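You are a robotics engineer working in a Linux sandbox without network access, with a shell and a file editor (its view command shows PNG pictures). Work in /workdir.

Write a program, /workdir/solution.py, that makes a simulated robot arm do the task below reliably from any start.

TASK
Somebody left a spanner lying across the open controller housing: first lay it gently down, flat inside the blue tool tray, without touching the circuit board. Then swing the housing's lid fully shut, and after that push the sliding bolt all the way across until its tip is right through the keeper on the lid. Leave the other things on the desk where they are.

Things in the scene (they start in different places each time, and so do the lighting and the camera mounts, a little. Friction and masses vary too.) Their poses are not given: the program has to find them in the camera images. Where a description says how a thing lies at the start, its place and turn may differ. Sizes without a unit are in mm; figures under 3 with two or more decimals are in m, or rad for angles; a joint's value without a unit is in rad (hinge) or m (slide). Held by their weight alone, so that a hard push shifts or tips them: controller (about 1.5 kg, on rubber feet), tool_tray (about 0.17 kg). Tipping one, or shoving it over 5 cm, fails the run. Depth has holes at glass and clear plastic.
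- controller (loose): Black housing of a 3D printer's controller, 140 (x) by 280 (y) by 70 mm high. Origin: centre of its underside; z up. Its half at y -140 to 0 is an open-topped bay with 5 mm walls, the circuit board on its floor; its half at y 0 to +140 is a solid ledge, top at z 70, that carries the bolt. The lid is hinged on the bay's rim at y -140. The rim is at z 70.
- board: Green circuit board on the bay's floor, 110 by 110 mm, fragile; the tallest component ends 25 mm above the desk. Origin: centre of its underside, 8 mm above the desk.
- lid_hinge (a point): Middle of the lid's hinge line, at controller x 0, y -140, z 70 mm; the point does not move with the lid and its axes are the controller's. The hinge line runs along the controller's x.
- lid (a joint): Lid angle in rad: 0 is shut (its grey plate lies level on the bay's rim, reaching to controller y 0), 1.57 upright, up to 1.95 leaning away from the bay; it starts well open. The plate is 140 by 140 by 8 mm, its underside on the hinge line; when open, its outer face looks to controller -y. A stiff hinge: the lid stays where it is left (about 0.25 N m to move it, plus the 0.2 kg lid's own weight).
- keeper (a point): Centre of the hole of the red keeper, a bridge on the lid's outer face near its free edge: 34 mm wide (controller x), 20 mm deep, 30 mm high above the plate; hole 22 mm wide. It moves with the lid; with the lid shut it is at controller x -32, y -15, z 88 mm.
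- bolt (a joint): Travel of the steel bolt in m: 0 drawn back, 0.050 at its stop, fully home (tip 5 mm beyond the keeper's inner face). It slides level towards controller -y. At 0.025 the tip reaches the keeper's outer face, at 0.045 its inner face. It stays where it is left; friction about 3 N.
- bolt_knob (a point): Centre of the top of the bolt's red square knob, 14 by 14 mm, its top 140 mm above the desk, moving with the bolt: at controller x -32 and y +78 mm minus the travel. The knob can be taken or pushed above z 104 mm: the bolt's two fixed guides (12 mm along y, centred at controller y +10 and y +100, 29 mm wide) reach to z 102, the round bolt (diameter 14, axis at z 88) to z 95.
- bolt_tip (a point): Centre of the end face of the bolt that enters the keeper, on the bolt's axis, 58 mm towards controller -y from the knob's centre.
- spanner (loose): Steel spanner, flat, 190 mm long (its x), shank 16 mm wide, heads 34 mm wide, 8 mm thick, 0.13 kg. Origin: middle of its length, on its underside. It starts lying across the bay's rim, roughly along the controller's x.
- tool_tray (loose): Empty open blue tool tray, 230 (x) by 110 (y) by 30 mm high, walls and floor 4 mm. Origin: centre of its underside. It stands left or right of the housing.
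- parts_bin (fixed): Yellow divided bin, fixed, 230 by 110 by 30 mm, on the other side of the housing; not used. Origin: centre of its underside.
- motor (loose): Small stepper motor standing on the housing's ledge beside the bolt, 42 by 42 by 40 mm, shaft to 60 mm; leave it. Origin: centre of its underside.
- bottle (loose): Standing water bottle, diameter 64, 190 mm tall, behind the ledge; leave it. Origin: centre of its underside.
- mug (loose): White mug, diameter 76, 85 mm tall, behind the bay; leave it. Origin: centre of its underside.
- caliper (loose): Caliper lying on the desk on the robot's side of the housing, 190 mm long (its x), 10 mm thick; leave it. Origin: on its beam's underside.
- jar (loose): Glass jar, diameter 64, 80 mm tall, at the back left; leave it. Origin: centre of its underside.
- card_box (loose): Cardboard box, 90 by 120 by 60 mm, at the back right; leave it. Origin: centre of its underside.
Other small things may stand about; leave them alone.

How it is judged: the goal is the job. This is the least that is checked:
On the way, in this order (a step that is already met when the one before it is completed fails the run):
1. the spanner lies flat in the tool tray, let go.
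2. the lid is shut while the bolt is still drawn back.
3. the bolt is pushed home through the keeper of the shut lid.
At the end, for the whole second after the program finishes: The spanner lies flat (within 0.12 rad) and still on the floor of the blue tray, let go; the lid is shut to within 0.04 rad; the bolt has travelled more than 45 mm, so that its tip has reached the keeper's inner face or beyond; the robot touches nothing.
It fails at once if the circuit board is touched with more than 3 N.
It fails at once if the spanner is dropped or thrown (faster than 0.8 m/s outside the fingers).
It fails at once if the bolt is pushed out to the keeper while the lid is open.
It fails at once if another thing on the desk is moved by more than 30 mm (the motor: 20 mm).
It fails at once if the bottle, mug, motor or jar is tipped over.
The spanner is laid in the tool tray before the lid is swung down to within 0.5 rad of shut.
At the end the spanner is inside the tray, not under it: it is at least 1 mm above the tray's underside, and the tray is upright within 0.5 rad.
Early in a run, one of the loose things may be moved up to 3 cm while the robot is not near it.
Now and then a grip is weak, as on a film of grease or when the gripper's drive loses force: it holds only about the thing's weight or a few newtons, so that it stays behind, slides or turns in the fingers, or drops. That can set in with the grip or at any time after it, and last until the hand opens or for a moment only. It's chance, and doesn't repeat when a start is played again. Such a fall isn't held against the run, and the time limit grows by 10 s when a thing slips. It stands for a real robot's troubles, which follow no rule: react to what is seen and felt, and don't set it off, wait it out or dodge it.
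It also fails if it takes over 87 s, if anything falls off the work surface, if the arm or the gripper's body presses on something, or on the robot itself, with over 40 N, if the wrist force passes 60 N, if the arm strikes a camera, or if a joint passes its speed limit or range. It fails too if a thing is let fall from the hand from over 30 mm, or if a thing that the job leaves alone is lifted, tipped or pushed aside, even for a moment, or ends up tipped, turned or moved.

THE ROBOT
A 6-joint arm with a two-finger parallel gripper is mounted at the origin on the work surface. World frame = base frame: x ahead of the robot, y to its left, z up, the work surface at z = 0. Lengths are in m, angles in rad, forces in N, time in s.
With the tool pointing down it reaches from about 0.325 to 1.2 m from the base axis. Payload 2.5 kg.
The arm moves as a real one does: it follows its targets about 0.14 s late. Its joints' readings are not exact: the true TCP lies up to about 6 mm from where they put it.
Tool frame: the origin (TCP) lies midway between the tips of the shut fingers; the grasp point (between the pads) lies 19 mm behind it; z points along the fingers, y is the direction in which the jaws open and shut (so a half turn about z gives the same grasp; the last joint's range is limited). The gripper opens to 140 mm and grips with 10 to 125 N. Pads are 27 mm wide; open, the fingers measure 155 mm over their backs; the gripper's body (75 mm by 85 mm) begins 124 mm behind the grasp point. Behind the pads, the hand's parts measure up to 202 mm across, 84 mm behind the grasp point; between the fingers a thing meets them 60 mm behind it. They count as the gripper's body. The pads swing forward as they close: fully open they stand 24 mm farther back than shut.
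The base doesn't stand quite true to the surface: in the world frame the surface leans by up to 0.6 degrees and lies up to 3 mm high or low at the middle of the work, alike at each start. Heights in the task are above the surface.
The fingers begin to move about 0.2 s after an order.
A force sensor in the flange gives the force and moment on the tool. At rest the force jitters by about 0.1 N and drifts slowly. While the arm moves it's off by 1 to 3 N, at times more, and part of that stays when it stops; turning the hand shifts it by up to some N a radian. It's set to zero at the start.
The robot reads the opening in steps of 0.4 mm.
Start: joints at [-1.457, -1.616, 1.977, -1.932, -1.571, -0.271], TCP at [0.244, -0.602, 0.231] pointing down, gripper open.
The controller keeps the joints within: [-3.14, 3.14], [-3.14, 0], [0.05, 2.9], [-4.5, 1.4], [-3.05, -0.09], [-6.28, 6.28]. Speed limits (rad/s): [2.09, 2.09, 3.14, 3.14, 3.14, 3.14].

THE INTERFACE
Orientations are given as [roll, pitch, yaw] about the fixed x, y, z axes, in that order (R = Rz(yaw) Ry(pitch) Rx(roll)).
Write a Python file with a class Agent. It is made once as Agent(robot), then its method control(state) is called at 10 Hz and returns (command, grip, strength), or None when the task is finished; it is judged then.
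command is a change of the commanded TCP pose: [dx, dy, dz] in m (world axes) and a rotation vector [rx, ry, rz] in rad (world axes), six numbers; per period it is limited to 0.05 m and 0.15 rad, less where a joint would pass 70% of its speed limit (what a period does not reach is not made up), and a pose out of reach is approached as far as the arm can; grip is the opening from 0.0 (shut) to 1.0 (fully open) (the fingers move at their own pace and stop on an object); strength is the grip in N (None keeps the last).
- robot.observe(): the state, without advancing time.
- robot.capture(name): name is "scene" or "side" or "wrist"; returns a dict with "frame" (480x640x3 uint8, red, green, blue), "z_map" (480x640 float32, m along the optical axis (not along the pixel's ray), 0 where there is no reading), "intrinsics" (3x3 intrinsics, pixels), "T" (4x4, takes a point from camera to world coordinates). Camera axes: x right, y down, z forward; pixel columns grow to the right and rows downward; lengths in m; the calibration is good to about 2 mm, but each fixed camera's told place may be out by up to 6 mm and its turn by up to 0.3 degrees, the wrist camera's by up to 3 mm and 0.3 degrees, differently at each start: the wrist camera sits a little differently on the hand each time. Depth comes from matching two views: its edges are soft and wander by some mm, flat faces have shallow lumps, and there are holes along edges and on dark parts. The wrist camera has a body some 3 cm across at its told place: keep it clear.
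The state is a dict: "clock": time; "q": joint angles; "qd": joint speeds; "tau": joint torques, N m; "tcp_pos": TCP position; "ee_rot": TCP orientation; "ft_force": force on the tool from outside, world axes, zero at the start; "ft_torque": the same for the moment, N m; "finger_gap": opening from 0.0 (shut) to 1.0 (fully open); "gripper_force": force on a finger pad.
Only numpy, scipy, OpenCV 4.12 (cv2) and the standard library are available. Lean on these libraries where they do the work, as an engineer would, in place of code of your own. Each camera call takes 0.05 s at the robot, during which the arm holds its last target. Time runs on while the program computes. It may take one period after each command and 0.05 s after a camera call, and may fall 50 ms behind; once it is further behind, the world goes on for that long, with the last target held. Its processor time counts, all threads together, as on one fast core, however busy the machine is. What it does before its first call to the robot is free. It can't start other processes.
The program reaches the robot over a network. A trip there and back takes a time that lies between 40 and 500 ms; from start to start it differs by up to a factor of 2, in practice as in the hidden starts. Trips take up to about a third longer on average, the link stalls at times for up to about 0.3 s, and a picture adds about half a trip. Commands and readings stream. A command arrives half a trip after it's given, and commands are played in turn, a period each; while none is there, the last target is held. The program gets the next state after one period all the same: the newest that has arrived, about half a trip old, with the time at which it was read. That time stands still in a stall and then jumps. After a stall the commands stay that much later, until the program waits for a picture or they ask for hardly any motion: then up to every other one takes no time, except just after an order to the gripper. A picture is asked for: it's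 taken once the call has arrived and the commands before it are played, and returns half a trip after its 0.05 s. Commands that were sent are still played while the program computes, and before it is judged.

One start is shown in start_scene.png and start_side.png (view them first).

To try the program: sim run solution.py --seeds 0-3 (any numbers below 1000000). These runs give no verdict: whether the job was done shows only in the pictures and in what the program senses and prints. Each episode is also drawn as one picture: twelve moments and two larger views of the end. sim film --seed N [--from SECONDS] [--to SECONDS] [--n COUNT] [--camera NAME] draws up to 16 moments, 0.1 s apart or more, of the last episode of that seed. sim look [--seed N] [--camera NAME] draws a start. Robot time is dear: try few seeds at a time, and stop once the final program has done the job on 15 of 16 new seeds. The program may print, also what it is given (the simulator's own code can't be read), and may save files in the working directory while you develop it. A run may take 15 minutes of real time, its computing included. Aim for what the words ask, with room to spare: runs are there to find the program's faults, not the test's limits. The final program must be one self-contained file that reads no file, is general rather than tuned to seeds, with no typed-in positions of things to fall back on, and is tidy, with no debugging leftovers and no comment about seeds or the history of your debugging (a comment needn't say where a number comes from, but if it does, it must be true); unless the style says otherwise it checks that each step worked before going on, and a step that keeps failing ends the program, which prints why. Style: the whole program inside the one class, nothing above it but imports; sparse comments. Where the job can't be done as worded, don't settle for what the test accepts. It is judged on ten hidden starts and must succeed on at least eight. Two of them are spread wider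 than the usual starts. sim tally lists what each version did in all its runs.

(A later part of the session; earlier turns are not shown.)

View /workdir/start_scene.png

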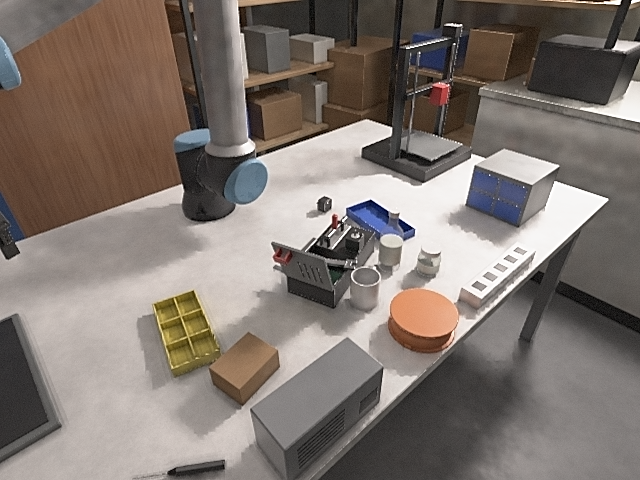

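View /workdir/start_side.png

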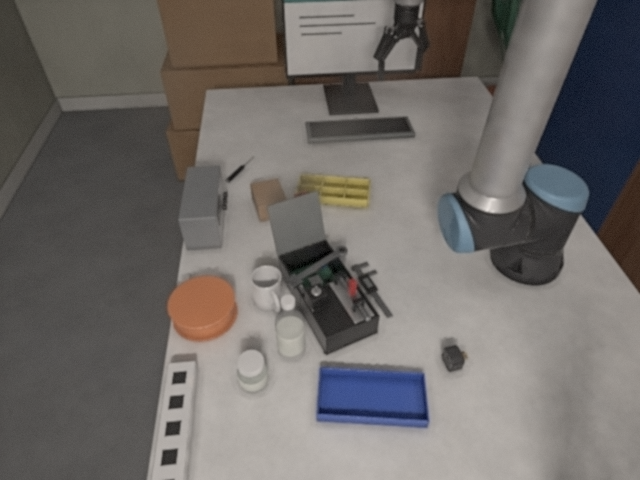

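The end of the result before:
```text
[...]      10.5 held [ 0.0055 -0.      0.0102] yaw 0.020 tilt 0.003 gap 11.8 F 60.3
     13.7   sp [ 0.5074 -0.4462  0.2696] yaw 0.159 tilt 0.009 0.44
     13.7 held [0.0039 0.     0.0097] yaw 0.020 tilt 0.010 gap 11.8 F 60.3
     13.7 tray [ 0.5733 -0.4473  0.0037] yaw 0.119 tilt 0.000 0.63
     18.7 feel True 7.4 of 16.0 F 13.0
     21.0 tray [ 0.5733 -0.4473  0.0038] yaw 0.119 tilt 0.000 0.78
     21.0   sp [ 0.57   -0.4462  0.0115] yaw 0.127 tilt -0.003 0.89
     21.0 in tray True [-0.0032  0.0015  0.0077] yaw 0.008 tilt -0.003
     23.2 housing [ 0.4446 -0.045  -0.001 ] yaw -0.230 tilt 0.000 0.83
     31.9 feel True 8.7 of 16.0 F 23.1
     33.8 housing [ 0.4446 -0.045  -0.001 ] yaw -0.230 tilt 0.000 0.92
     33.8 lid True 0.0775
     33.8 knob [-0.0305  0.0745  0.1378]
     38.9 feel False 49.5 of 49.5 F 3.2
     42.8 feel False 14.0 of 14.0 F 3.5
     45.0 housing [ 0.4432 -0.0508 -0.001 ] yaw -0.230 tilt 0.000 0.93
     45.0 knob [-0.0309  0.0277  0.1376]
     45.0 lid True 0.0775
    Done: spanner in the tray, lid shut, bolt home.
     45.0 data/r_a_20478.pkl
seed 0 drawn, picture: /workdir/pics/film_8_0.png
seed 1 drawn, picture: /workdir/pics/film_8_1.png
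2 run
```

```bash
cd /workdir; cat > lg.py <<'E'
import pickle,sys,numpy as np
np.set_printoptions(precision=1,suppress=True,linewidth=200)
d=pickle.load(open(sys.argv[1],'rb'))
rs=[tuple(map(float,a.split('-'))) for a in sys.argv[2:]]
for st,p,g,ph in d['log']:
    if any(a<=st['clock']<=b for a,b in rs): print(f"{st['clock']:.2f}",p*1000,(p-st['tcp_pos'])*1000,st['ft_force'],(st['ft_torque']*10),round(g*1000),round(st['finger_gap']*140,1),round(st['gripper_force'],1),ph)
E
python3 lg.py data/r_a_17310.pkl 8.8-10 18-19.6 26.5-33.6 37-44.6
```

```bash
cd /workdir; sim film --seed 0 --from 37 --to 45 --n 8 --camera wrist
```

View /workdir/pics/film_8_0.png

```text
8.85 [412.2 -89.5  66. ] [-0.   0.  -0.4] [-10.4  -3.6  -0. ] [-1.3  3.7  0.8] 40 39.9 0.0 feel
8.94 [412.2 -89.5  66. ] [ 0.   0.  -0.1] [-10.4  -3.9   0. ] [-1.3  3.7  0.8] 0 39.9 0.0 
9.04 [412.2 -89.5  66. ] [ 0. -0. -0.] [-10.7  -3.8   0.3] [-1.4  3.8  0.9] 0 39.9 0.0 
9.14 [412.2 -89.5  66. ] [-0.  0. -0.] [-10.7  -3.7   0.4] [-1.4  3.8  0.8] 0 39.9 0.0 
9.24 [412.2 -89.5  66. ] [-0.  0. -0.] [-10.9  -4.    0.1] [-1.4  3.8  0.8] 0 32.0 0.0 
9.34 [412.2 -89.5  66. ] [-0.3  0.2 -0.3] [-10.3  -3.4   5.5] [0.3 5.5 1. ] 0 12.2 60.5 
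9.44 [412.2 -89.5  66.8] [-0.3  0.2  0.4] [-11.   -3.5   5.1] [-0.9  5.5  1. ] 0 12.2 60.6 
9.54 [412.2 -89.5  68.9] [-0.3  0.2  2.6] [-10.8  -3.5   4.6] [-0.9  5.6  1. ] 0 12.2 60.6 
9.64 [412.2 -89.5  72.2] [-0.3  0.2  5.8] [-9.3 -4.5  2. ] [-3.1  1.6  0.7] 0 12.2 60.4 
9.75 [412.2 -89.5  76. ] [ 0.1 -0.   9.3] [-10.6  -4.4  -1.9] [-1.4  3.8  0.8] 0 12.2 60.0 
9.84 [412.2 -89.5  79.8] [ 0.1 -0.1 11.7] [-10.2  -4.   -1.3] [-1.3  3.8  0.7] 0 12.2 60.0 
9.95 [412.2 -89.5  83.1] [ 0.1 -0.1 11.9] [-10.5  -4.   -1.7] [-1.5  3.8  0.7] 0 12.2 60.0 
18.02 [ 405.2 -457.6    4. ] [ 0.1 -0.1 -1.5] [-10.9  -5.   -1. ] [-1.7  4.   0.9] 0 12.2 60.0 feel
18.12 [ 405.2 -457.6    3.5] [ 0.  -0.1 -1.5] [-11.1  -4.8  -1.2] [-1.6  3.9  0.9] 0 12.2 60.0 feel
18.23 [ 405.2 -457.6    3. ] [ 0.  -0.1 -1.5] [-11.4  -5.6  -1.4] [-1.7  4.2  0.9] 0 12.2 60.0 feel
18.32 [ 405.2 -457.6    2.5] [ 0.  -0.1 -1.5] [-11.1  -5.7  -1.4] [-2.   4.   0.9] 0 12.2 60.0 feel
18.43 [ 405.2 -457.6    2. ] [ 0.  -0.1 -1.5] [-11.4  -5.4  -1. ] [-1.9  4.1  0.9] 0 12.2 60.0 feel
18.53 [ 405.2 -457.6    1.5] [ 0.  -0.1 -1.5] [-11.1  -5.4  -0.8] [-1.8  4.   0.9] 0 12.2 60.0 feel
18.62 [ 405.2 -457.6    1. ] [ 0.  -0.1 -1.5] [-11.4  -5.1  -1.8] [-1.8  4.1  1. ] 0 12.2 60.0 feel
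18.73 [ 405.2 -457.6    2.1] [ 0.  -0.1  0. ] [-12.7  -3.3   5.2] [4.4 7.4 1.1] 0 12.2 63.4 feel
18.82 [ 405.2 -457.6    2.1] [-0.2  0.3  0.1] [-12.9  -2.3  12. ] [8.8 9.  1.2] 40 12.2 66.9 
18.93 [ 405.2 -457.6    2.1] [-0.3  0.6  0.1] [-12.3  -3.2  11.2] [7.1 7.7 1.1] 40 12.2 66.5 
19.02 [ 405.2 -457.6    2.1] [-0.2  0.4 -0.1] [-10.6  -6.3   0.6] [-4.   2.5  0.8] 40 12.2 61.7 
19.12 [ 405.2 -457.6    2.1] [-0.1  0.2 -0.1] [-10.9  -5.8  -0.8] [-1.6  4.1  0.9] 40 13.0 46.6 
19.23 [ 405.2 -457.6    2.1] [-0. -0.  0.] [-10.9  -5.3   0.1] [-1.8  3.9  0.9] 40 36.3 0.0 
19.32 [ 405.2 -457.6    8.4] [-0.   0.   6.3] [-11.   -4.9  -0.4] [-1.8  4.   0.9] 40 39.9 0.0 
19.43 [ 405.2 -457.6   26.7] [-0.   0.  24.6] [-11.   -5.1  -0.1] [-1.8  3.9  0.9] 40 39.9 0.0 
19.52 [ 405.2 -457.6   55.2] [ 0.1 -0.1 52.4] [-10.9  -5.5  -1. ] [-1.7  4.   0.9] 40 39.9 0.0 
26.54 [ 399.7 -232.7  176.9] [ 3.7 12.1 -0. ] [-8.9 -2.1 -0.2] [-1.   3.2  0.5] 0 0.0 0.0 
26.63 [ 401.3 -227.3  176.9] [ 4.5 14.6  0. ] [-9.2 -2.2 -0.6] [-1.2  3.3  0.6] 0 0.0 0.0 
26.74 [ 403.2 -221.2  176.9] [ 5.1 16.7 -0. ] [-9.  -2.8 -0.3] [-1.   3.1  0.5] 0 0.0 0.0 
26.83 [ 405.4 -214.3  176.9] [ 6.  19.4 -0. ] [-9.6 -2.7 -0.2] [-1.2  3.2  0.6] 0 0.0 0.0 
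26.92 [ 407.7 -206.8  176.9] [ 7.  22.6 -0. ] [-9.  -2.3 -0.5] [-1.2  3.2  0.6] 0 0.0 0.0 
26.92 [ 410.2 -198.7  176.9] [ 9.5 30.7 -0. ] [-9.  -2.3 -0.5] [-1.2  3.2  0.6] 0 0.0 0.0 
27.13 [ 412.9 -190.   176.9] [ 8.2 27.4 -0.4] [-9.7 -4.9  2.7] [-9.8  6.   0.5] 0 -0.0 1.6 
27.23 [ 415.3 -182.3  177.1] [ 9.9 32.8 -0.1] [-10.2  -5.6   2.2] [-11.4   6.9   0.5] 0 -0.0 1.6 
27.33 [ 417.6 -174.9  177.1] [10.8 35.8 -0.2] [-10.   -5.2   1.9] [-10.7   6.5   0.5] 0 -0.0 1.5 
27.43 [ 419.9 -167.3  176.4] [10.9 36.2 -0.8] [-9.9 -5.2  2.9] [-9.3  6.   0.5] 0 -0.0 1.3 
27.53 [ 422.3 -159.6  175.2] [10.8 35.7 -2. ] [-9.5 -4.4  2.5] [-8.   5.6  0.5] 0 -0.0 1.2 
27.64 [ 424.7 -151.8  173.2] [10.5 34.7 -4.1] [-10.7  -4.1   3.6] [-6.9  7.9  0.5] 0 -0.0 1.8 
27.73 [ 427.1 -144.1  170.7] [10.7 35.5 -6.7] [-10.1  -4.8   2. ] [-9.   6.7  0.5] 0 -0.0 1.3 
27.83 [ 429.4 -136.6  167.5] [10.7 35.4 -9.6] [-10.5  -3.5   2.2] [-7.8  7.1  0.6] 0 -0.0 1.3 
27.93 [ 431.6 -129.4  163.6] [ 10.6  35.  -12.4] [-11.   -4.8   2.5] [-7.1  7.1  0.5] 0 -0.0 1.2 
28.04 [ 433.8 -122.5  159.3] [ 10.1  33.5 -15.1] [-9.5 -3.9  3.4] [-6.1  6.7  0.5] 0 -0.0 1.2 
28.13 [ 435.8 -116.   154.4] [  9.9  32.9 -17.9] [-10.   -2.9   2.6] [-5.1  6.5  0.6] 0 -0.0 1.1 
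28.24 [ 437.6 -110.   149.1] [  9.2  30.6 -20. ] [-10.1  -3.3   1.8] [-4.2  6.   0.6] 0 -0.0 1.1 
28.33 [ 439.3 -104.6  143.6] [  8.8  29.3 -22.4] [-9.3 -2.8  3. ] [-3.6  5.5  0.5] 0 -0.0 1.0 
28.42 [440.8 -99.7 137.8] [  8.5  28.3 -24.8] [-10.6  -2.8   3.2] [-2.9  5.4  0.6] 0 -0.0 1.0 
28.42 [442.2 -95.3 131.9] [  9.8  32.6 -30.7] [-10.6  -2.8   3.2] [-2.9  5.4  0.6] 0 -0.0 1.0 
28.42 [443.3 -91.6 126. ] [ 11.   36.3 -36.6] [-10.6  -2.8   3.2] [-2.9  5.4  0.6] 0 -0.0 1.0 
28.73 [444.3 -88.4 120.3] [  5.9  19.7 -26.8] [-8.8 -1.6  1.1] [-1.   1.5  0.6] 0 -0.0 0.8 
28.84 [445.1 -85.7 114.7] [  5.5  18.4 -28.2] [-9.9 -2.2  2. ] [-0.5  5.4  0.8] 0 -0.0 0.8 
28.93 [445.8 -83.5 109.4] [  4.9  16.7 -28.8] [-8.8 -2.3  2.4] [-0.1  3.9  0.6] 0 -0.0 0.8 
29.03 [446.4 -81.7 104.5] [  4.2  14.2 -28.1] [-9.3 -1.8  2.2] [0.5 3.3 0.5] 0 0.0 0.8 
29.13 [446.8 -80.4 100. ] [  3.4  11.8 -26.7] [-8.4 -1.9  2.3] [0.8 2.9 0.6] 0 0.0 0.7 
29.23 [447.1 -79.3  96. ] [  2.8   9.6 -25. ] [-8.7 -2.4  1.2] [0.8 2.8 0.6] 0 0.0 0.7 
29.33 [447.4 -78.5  92.5] [  2.2   7.6 -22.8] [-8.6 -1.4  2.7] [2.  2.5 0.6] 0 0.0 0.7 
29.43 [447.6 -77.9  89.6] [  1.7   6.  -20.4] [-8.6 -1.6  2.4] [2.  2.2 0.6] 0 0.0 0.7 
29.53 [447.7 -77.5  87.4] [  1.3   4.5 -17.7] [-9.4 -0.2  0.9] [2.3 2.4 0.8] 0 0.0 0.6 
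29.64 [447.8 -77.3  85.7] [  0.9   3.2 -14.5] [-8.3 -1.2  0.7] [2.3 2.  0.6] 0 0.0 0.6 
29.73 [447.8 -77.1  84.7] [  0.6   2.4 -11.8] [-8.6 -0.8  1.7] [2.7 1.8 0.7] 0 0.0 0.6 
29.83 [447.8 -77.1  84.4] [ 0.4  1.6 -8.6] [-8.5 -0.9  1.3] [2.5 1.8 0.6] 0 0.0 0.6 
29.94 [447.8 -77.1  84.4] [ 0.2  0.9 -5.5] [-8.5 -1.2  1.1] [1.9 1.9 0.6] 0 0.0 0.6 
30.03 [447.8 -77.1  84.4] [ 0.1  0.5 -3.4] [-8.4 -1.7  1.4] [2.  1.6 0.6] 0 0.0 0.6 
30.13 [447.8 -77.1  84.4] [-0.   0.2 -1.7] [-8.6 -1.1  1.6] [2.7 1.2 0.6] 0 0.0 0.6 
30.15 [447.8 -77.1  84.4] [-0.   0.2 -1.5] [-8.6 -1.4  1.7] [2.3 1.5 0.6] 0 0.0 0.6 
30.33 [447.8 -77.1  84.4] [-0.1  0.  -0.2] [-8.5 -1.2  1.7] [2.3 1.4 0.6] 0 0.0 0.6 feel
30.43 [447.8 -77.1  84.4] [-0.1  0.  -0.1] [-8.3 -1.5  1.5] [2.5 1.7 0.6] 0 0.0 0.6 feel
30.53 [447.8 -77.1  84.4] [-0.1 -0.  -0.1] [-8.1 -1.2  1.7] [2.5 1.8 0.6] 0 0.0 0.6 feel
30.63 [447.8 -77.1  83.9] [-0.1 -0.  -0.6] [-8.3 -1.5  1.4] [2.5 1.8 0.6] 0 0.0 0.6 feel
30.73 [447.8 -77.1  83.4] [-0.1  0.  -1.1] [-8.1 -1.3  1.4] [2.6 1.9 0.6] 0 0.0 0.6 feel
30.84 [447.8 -77.1  83. ] [-0.1  0.  -1.5] [-8.2 -1.   1.5] [2.8 2.  0.6] 0 0.0 0.6 feel
30.94 [447.8 -77.1  82.7] [-0.1 -0.  -1.5] [-8.8 -1.5  1.8] [2.8 2.1 0.6] 0 0.0 0.6 feel
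31.03 [447.8 -77.1  82.3] [-0.1 -0.  -1.5] [-8.6 -1.6  1.3] [2.4 1.8 0.6] 0 0.0 0.6 feel
31.13 [447.8 -77.1  81.8] [-0.1 -0.  -1.5] [-8.5 -1.5  1.5] [2.5 1.7 0.6] 0 0.0 0.6 feel
31.23 [447.8 -77.1  81.4] [-0.1 -0.  -1.5] [-7.8 -0.8  1.3] [2.7 1.8 0.6] 0 0.0 0.6 feel
31.33 [447.8 -77.1  81.1] [-0.1  0.  -1.5] [-8.1 -1.2  1.5] [2.5 1.9 0.6] 0 0.0 0.6 feel
31.43 [447.8 -77.1  80.6] [-0.1 -0.  -1.5] [-8.3 -1.5  1.2] [2.3 2.  0.6] 0 0.0 0.6 feel
31.53 [447.8 -77.1  80.2] [-0.1 -0.  -1.5] [-8.3 -1.1  1.5] [2.7 1.9 0.6] 0 0.0 0.6 feel
31.63 [447.8 -77.1  79.9] [-0.1 -0.  -1.5] [-8.6 -1.2  1.6] [2.8 2.  0.7] 0 0.0 0.6 feel
31.73 [447.8 -77.1  79.5] [-0.1 -0.  -1.5] [-8.2 -1.1  1.8] [2.6 2.1 0.6] 0 0.0 0.6 feel
31.82 [447.8 -77.1  79.1] [-0.1 -0.  -1.5] [-8.4 -1.3  1.8] [2.3 2.1 0.6] 0 0.0 0.6 feel
31.82 [447.8 -77.1  79.1] [-0.1 -0.  -1.5] [-8.4 -1.3  1.8] [2.3 2.1 0.6] 0 0.0 0.6 feel
32.03 [447.8 -77.1  78.6] [-0.1 -0.  -1.2] [-8.3 -1.3  1.6] [2.2 2.  0.6] 0 0.0 0.6 feel
32.14 [447.8 -77.1  78.1] [-0.1 -0.  -1.4] [-8.5 -1.4  1.7] [2.5 2.  0.6] 0 0.0 0.6 feel
32.24 [447.8 -77.1  77.7] [-0.1 -0.  -1.5] [-8.6 -1.   1.3] [2.5 2.1 0.6] 0 0.0 0.6 feel
32.34 [447.8 -77.1  77.3] [-0.1  0.  -1.5] [-8.5 -1.1  1.4] [2.8 2.  0.6] 0 0.0 0.6 feel
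32.44 [447.8 -77.1  76.8] [-0.1 -0.  -1.5] [-8.6 -1.   1.3] [2.6 1.9 0.6] 0 0.0 0.6 feel
32.53 [447.8 -77.1  76.4] [-0.1 -0.  -1.5] [-8.5 -1.3  0.9] [2.6 2.  0.7] 0 0.0 0.6 feel
32.63 [447.8 -77.1  75.9] [-0.1 -0.  -1.5] [-8.5 -2.   1.3] [2.1 2.1 0.6] 0 0.0 0.6 feel
32.73 [447.8 -77.1  75.5] [-0.1 -0.  -1.5] [-8.6 -1.3  1.6] [2.7 1.8 0.6] 0 0.0 0.6 feel
32.83 [447.8 -77.1  75.1] [-0.1  0.  -1.5] [-9.1 -1.2  1.7] [2.7 2.2 0.7] 0 0.0 0.6 feel
32.93 [447.8 -77.1  74.6] [-0.1 -0.  -1.5] [-9.3 -1.7  2. ] [2.2 2.4 0.8] 0 0.0 0.6 feel
33.03 [447.8 -77.1  75.8] [-0.2  0.   0. ] [-13.2   0.8  10.9] [10.4 16.3  0.7] 0 0.0 5.1 feel
33.14 [447.8 -77.1  81.4] [-0.3  0.1  5.8] [-18.7   4.3  22.3] [21.2 37.2  0.6] 0 0.0 11.0 
33.24 [447.8 -77.1  97.4] [-0.3  0.1 21.7] [-18.7   4.3  21.2] [21.8 38.3  0.6] 0 0.0 10.4 
33.33 [447.8 -77.1 121.9] [-0.  -0.  45.4] [-8.8 -1.8 -0.5] [-0.6  3.1  0.6] 0 0.0 0.0 
33.43 [447.8 -77.1 151.9] [ 0.2 -0.1 70.3] [-8.9 -2.4 -1.1] [-0.7  3.3  0.6] 0 0.0 0.0 
33.54 [447.8 -77.1 183.9] [ 0.2 -0.1 87.3] [-9.2 -2.8 -1.2] [-0.9  3.2  0.6] 0 0.0 0.0 
37.10 [442.   70.3 116.8] [ -0.2   0.  -27.6] [-8.5 -2.9  0.2] [-0.9  3.   0.6] 0 0.0 0.0 
37.19 [442.   70.3 116.8] [  0.    0.  -14.1] [-8.2 -2.9 -0.3] [-1.   2.9  0.5] 0 0.0 0.0 
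37.29 [442.   70.3 116.8] [ 0.2 -0.  -4.9] [-8.8 -2.  -0.7] [-0.8  3.1  0.6] 0 0.0 0.0 
37.39 [442.   70.3 116.8] [ 0.2 -0.  -1. ] [-8.9 -2.7 -0.3] [-1.   3.1  0.6] 0 0.0 0.0 
37.50 [442.   70.3 116.8] [ 0.1 -0.  -0.2] [-8.2 -2.6  0.3] [-0.9  3.   0.6] 0 0.0 0.0 
37.59 [442.   70.3 116.8] [ 0.  0. -0.] [-8.4 -2.5  0.5] [-0.9  2.9  0.5] 0 0.0 0.0 
37.69 [442.   70.3 116.8] [0. 0. 0.] [-8.6 -2.4  0.2] [-0.9  3.   0.6] 0 0.0 0.0 
37.79 [441.4  68.1 116.8] [-0.7 -2.2 -0. ] [-8.7 -2.4  0.5] [-0.9  3.1  0.5] 0 0.0 0.0 feel
37.89 [440.7  65.9 116.8] [-1.4 -4.4 -0. ] [-8.4 -2.2  0.5] [-0.8  3.1  0.5] 0 0.0 0.0 feel
37.99 [440.   63.6 116.8] [-1.9 -5.9 -0. ] [-8.5 -1.7  0. ] [-0.6  3.   0.6] 0 0.0 0.0 feel
38.09 [439.3  61.4 116.8] [-2.  -6.4 -0. ] [-8.7 -2.1  0.2] [-0.9  3.1  0.6] 0 0.0 0.0 feel
38.19 [438.6  59.2 116.8] [-2.  -6.5 -0. ] [-8.4 -2.6  0.3] [-1.   3.   0.6] 0 0.0 0.0 feel
38.29 [437.9  56.9 116.8] [-2.  -6.5 -0. ] [-8.6 -1.3 -0.2] [-0.8  3.   0.6] 0 0.0 0.0 feel
38.39 [437.2  54.7 116.8] [-2.1 -6.6 -0. ] [-7.5  0.9 -0.1] [ 9.1 -1.1  0.7] 0 -0.0 1.5 feel
38.49 [436.5  52.5 116.8] [-2.1 -6.7 -0. ] [-7.1  1.2 -0.7] [ 8.9 -2.4  0.7] 0 -0.0 1.5 feel
38.59 [435.8  50.3 116.8] [-2.1 -6.7 -0. ] [-6.8  0.5 -1.3] [ 8.4 -3.5  0.8] 0 -0.0 1.5 feel
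38.69 [435.1  48.  116.8] [-2.1 -6.7 -0. ] [-6.3  0.9 -1.8] [ 8.2 -4.7  0.8] 0 -0.0 1.5 feel
38.79 [434.5  45.8 116.8] [-2.1 -6.7 -0. ] [-5.9  0.  -1.8] [ 7.8 -5.8  0.8] 0 -0.0 1.5 feel
38.89 [433.8  43.6 116.8] [-2.2 -6.6 -0. ] [-5.6  0.2 -1.9] [ 7.6 -6.9  0.8] 0 -0.0 1.5 feel
39.00 [433.1  41.3 116.8] [-2.1 -6.5 -0. ] [-6.4  0.8 -1.5] [ 7.8 -6.7  0.8] 0 -0.0 1.5 feel
39.10 [432.4  39.1 116.8] [-2.1 -6.4 -0. ] [-6.1  1.7 -1.5] [ 7.8 -7.5  0.9] 0 -0.0 1.5 feel
39.19 [431.7  36.9 116.8] [-2.2 -6.6 -0. ] [-6.   0.8 -2.4] [ 7.5 -7.3  0.8] 0 -0.0 1.5 feel
39.29 [431.   34.7 116.8] [-2.2 -6.6 -0.1] [-5.8  0.2 -1.8] [ 7.4 -7.3  0.7] 0 -0.0 1.5 feel
39.39 [430.3  32.4 116.8] [-2.2 -6.6 -0. ] [-5.5  1.1 -1.6] [ 7.4 -8.2  0.9] 0 -0.0 1.5 feel
39.49 [429.6  30.2 116.8] [-2.2 -6.6 -0.1] [-5.9  0.6 -1.9] [ 7.3 -7.9  0.9] 0 -0.0 1.5 feel
39.59 [428.9  28.  116.8] [-2.2 -6.6 -0.1] [-5.5  0.7 -1.5] [ 7.4 -7.9  0.8] 0 -0.0 1.5 feel
39.69 [428.2  25.7 116.8] [-2.2 -6.6 -0.1] [-5.5  0.5 -1.3] [ 7.3 -7.6  0.9] 0 -0.0 1.5 feel
39.80 [427.6  23.5 116.8] [-2.2 -6.4 -0.1] [-5.8  0.6 -1.8] [ 7.2 -8.4  0.8] 0 -0.0 1.5 feel
39.89 [427.2  22.3 116.8] [-1.9 -5.6 -0.1] [-5.6  0.5 -1.2] [ 7.4 -8.   0.9] 0 -0.0 1.5 feel
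40.00 [427.2  22.3 116.8] [-1.2 -3.2 -0.1] [-5.3  0.6 -1.6] [ 7.1 -7.9  0.8] 0 -0.0 1.5 feel
40.09 [427.2  22.3 116.8] [-0.6 -1.5 -0.1] [-6.   0.2 -2. ] [ 6.8 -8.2  0.9] 0 -0.0 1.5 feel
40.19 [427.2  22.3 116.8] [-0.3 -0.5 -0.1] [-5.2  0.3 -1.2] [ 6.7 -8.2  0.9] 0 -0.0 1.5 feel
40.29 [427.   21.8 116.8] [-0.4 -0.7 -0.1] [-5.7  0.6 -1.5] [ 6.7 -8.5  0.8] 0 -0.0 1.5 feel
40.39 [426.9  21.3 116.8] [-0.5 -1.1 -0.1] [-5.5  0.4 -1.5] [ 6.7 -8.5  0.9] 0 -0.0 1.5 feel
40.49 [426.7  20.9 116.8] [-0.6 -1.4 -0.1] [-5.2  0.5 -1.7] [ 6.9 -8.7  0.9] 0 -0.0 1.5 feel
40.60 [426.6  20.5 116.8] [-0.6 -1.4 -0.1] [-5.3  1.2 -1.3] [ 7.1 -8.5  0.8] 0 -0.0 1.5 feel
40.69 [426.5  20.  116.8] [-0.6 -1.4 -0.1] [-5.4  0.6 -0.8] [ 7.  -8.6  1. ] 0 -0.0 1.5 feel
40.80 [426.3  19.6 116.8] [-0.6 -1.4 -0.1] [-5.5  0.6 -1.5] [ 7.  -8.8  0.8] 0 -0.0 1.5 feel
40.89 [426.2  19.2 116.8] [-0.6 -1.4 -0.1] [-5.9  1.2 -1.1] [ 7.1 -8.2  0.9] 0 -0.0 1.5 feel
40.99 [426.1  18.7 116.8] [-0.6 -1.4 -0.1] [-5.8  0.5 -1.2] [ 6.9 -8.6  1. ] 0 -0.0 1.5 feel
41.09 [425.9  18.3 116.8] [-0.6 -1.4 -0.1] [-6.   0.2 -0.7] [ 7.1 -8.   0.9] 0 -0.0 1.5 feel
41.20 [425.8  17.8 116.8] [-0.6 -1.4 -0.1] [-5.3  0.7 -1.5] [ 6.9 -8.6  0.9] 0 -0.0 1.5 feel
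41.29 [425.7  17.4 116.8] [-0.6 -1.4 -0.1] [-5.3  0.4 -1.3] [ 6.7 -8.8  0.8] 0 -0.0 1.5 feel
41.39 [425.5  17.  116.8] [-0.6 -1.4 -0.1] [-5.1  0.6 -1.3] [ 6.9 -8.3  0.8] 0 -0.0 1.5 feel
41.49 [425.4  16.5 116.8] [-0.6 -1.4 -0.1] [-5.4  0.6 -1.7] [ 6.9 -8.6  0.8] 0 -0.0 1.5 feel
41.59 [425.3  16.2 116.8] [-0.6 -1.4 -0.1] [-5.6  3.2 -0.6] [16.  -8.   0.9] 0 -0.0 2.7 feel
41.70 [425.2  15.8 116.8] [-0.5 -1.4 -0.1] [-6.5  4.2  0.7] [18.2 -4.5  0.9] 0 -0.0 2.9 feel
41.80 [425.   15.4 116.8] [-0.5 -1.4 -0.1] [-6.9  3.9  1.3] [18.9 -3.3  0.9] 0 -0.0 3.0 feel
41.89 [424.9  15.1 116.8] [-0.5 -1.4 -0.1] [-7.3  4.5  1.2] [19.4 -2.9  0.9] 0 -0.0 3.0 feel
41.99 [424.8  14.7 116.8] [-0.5 -1.4 -0.1] [-7.   4.2  1.5] [19.4 -2.6  0.9] 0 -0.0 3.1 feel
42.09 [424.7  14.3 116.8] [-0.5 -1.4 -0.1] [-6.9  4.   0.8] [19.6 -2.4  0.9] 0 -0.0 3.1 feel
42.19 [424.6  13.9 116.8] [-0.5 -1.4 -0.1] [-6.7  4.   0.9] [19.7 -2.5  0.9] 0 -0.0 3.1 feel
42.29 [424.5  13.6 116.8] [-0.5 -1.4 -0.1] [-7.   3.8  1.4] [19.6 -2.3  1. ] 0 -0.0 3.1 feel
42.40 [424.4  13.2 116.8] [-0.5 -1.4 -0.1] [-7.2  4.   1.3] [19.6 -2.3  1. ] 0 -0.0 3.1 feel
42.49 [424.3  12.8 116.8] [-0.5 -1.4 -0.1] [-7.1  3.8  1.6] [19.6 -2.4  1. ] 0 -0.0 3.1 feel
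42.60 [424.1  12.4 116.8] [-0.5 -1.4 -0.1] [-7.2  3.5  1.4] [19.6 -2.3  0.9] 0 -0.0 3.1 feel
42.69 [424.   12.1 116.8] [-0.5 -1.4 -0.1] [-6.8  4.2  1.4] [19.7 -2.4  1. ] 0 -0.0 3.1 feel
42.80 [423.9  11.7 116.8] [-0.5 -1.4 -0.1] [-6.9  4.3  1.5] [19.9 -2.4  1. ] 0 -0.0 3.1 feel
42.90 [423.8  11.3 116.8] [-0.5 -1.4 -0.1] [-6.9  4.5  1.4] [19.7 -2.5  1. ] 0 -0.0 3.1 feel
42.99 [423.7  10.9 116.8] [-0.5 -1.4 -0.1] [-7.   4.5  1.4] [19.8 -2.5  1. ] 0 -0.0 3.1 feel
43.09 [423.6  10.6 116.8] [-0.5 -1.4 -0.1] [-7.2  3.8  1.8] [19.9 -2.4  1. ] 0 -0.0 3.1 feel
43.19 [423.4  10.2 116.8] [-0.5 -1.4 -0.1] [-7.1  4.4  1.5] [19.8 -2.4  1.1] 0 -0.0 3.1 feel
43.29 [423.3   9.8 116.8] [-0.5 -1.4 -0. ] [-7.1  4.2  1.6] [19.9 -2.4  1. ] 0 -0.0 3.1 feel
43.39 [423.2   9.5 116.8] [-0.5 -1.4 -0.1] [-7.3  4.2  1. ] [19.9 -2.4  1.1] 0 -0.0 3.1 feel
43.49 [423.1   9.1 116.8] [-0.5 -1.4 -0.1] [-7.2  4.4  1.3] [19.8 -2.3  1. ] 0 -0.0 3.1 feel
43.60 [423.    8.9 116.8] [-0.4 -1.2 -0.1] [-7.6  4.2  1.4] [19.8 -2.3  1.1] 0 -0.0 3.1 feel
43.69 [423.    8.9 116.8] [-0.3 -0.8 -0.1] [-7.4  4.4  1.6] [19.9 -2.3  1.2] 0 -0.0 3.1 feel
43.80 [423.    8.9 116.8] [-0.2 -0.5 -0. ] [-7.8  4.5  1.5] [19.7 -2.3  1.1] 0 -0.0 3.1 feel
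43.88 [423.    8.9 116.8] [-0.2 -0.4 -0.1] [-7.3  4.   1.4] [19.7 -2.3  1.1] 0 -0.0 3.1 feel
43.88 [423.    8.9 116.8] [-0.2 -0.4 -0.1] [-7.3  4.   1.4] [19.7 -2.3  1.1] 0 -0.0 3.1 feel
44.09 [423.9  11.8 116.8] [ 0.7  2.5 -0.1] [-7.3  4.2  1.2] [19.7 -2.4  1.1] 0 -0.0 3.1 
44.19 [424.8  14.7 116.8] [ 1.6  5.4 -0.1] [-7.2  4.3  1.2] [19.7 -2.4  1.1] 0 -0.0 3.1 
44.29 [424.8  14.7 116.8] [ 1.6  5.3 -0.1] [-7.6  3.5  1.5] [17.6 -1.4  1.1] 0 -0.0 2.8 
44.39 [424.8  14.7 116.8] [1.3 4.2 0. ] [-9.2 -2.4 -0.5] [-1.2  3.4  0.6] 0 -0.0 0.0 
44.49 [424.8  14.7 116.8] [ 0.6  1.9 -0. ] [-8.5 -1.9 -0.3] [-0.4  3.   0.6] 0 -0.0 0.0 
44.60 [424.8  14.7 122.3] [0.1 0.4 5.4] [-9.  -2.2  0.1] [-0.6  3.1  0.6] 0 -0.0 0.0
```

```text
picture: /workdir/pics/part_0_0.png
```

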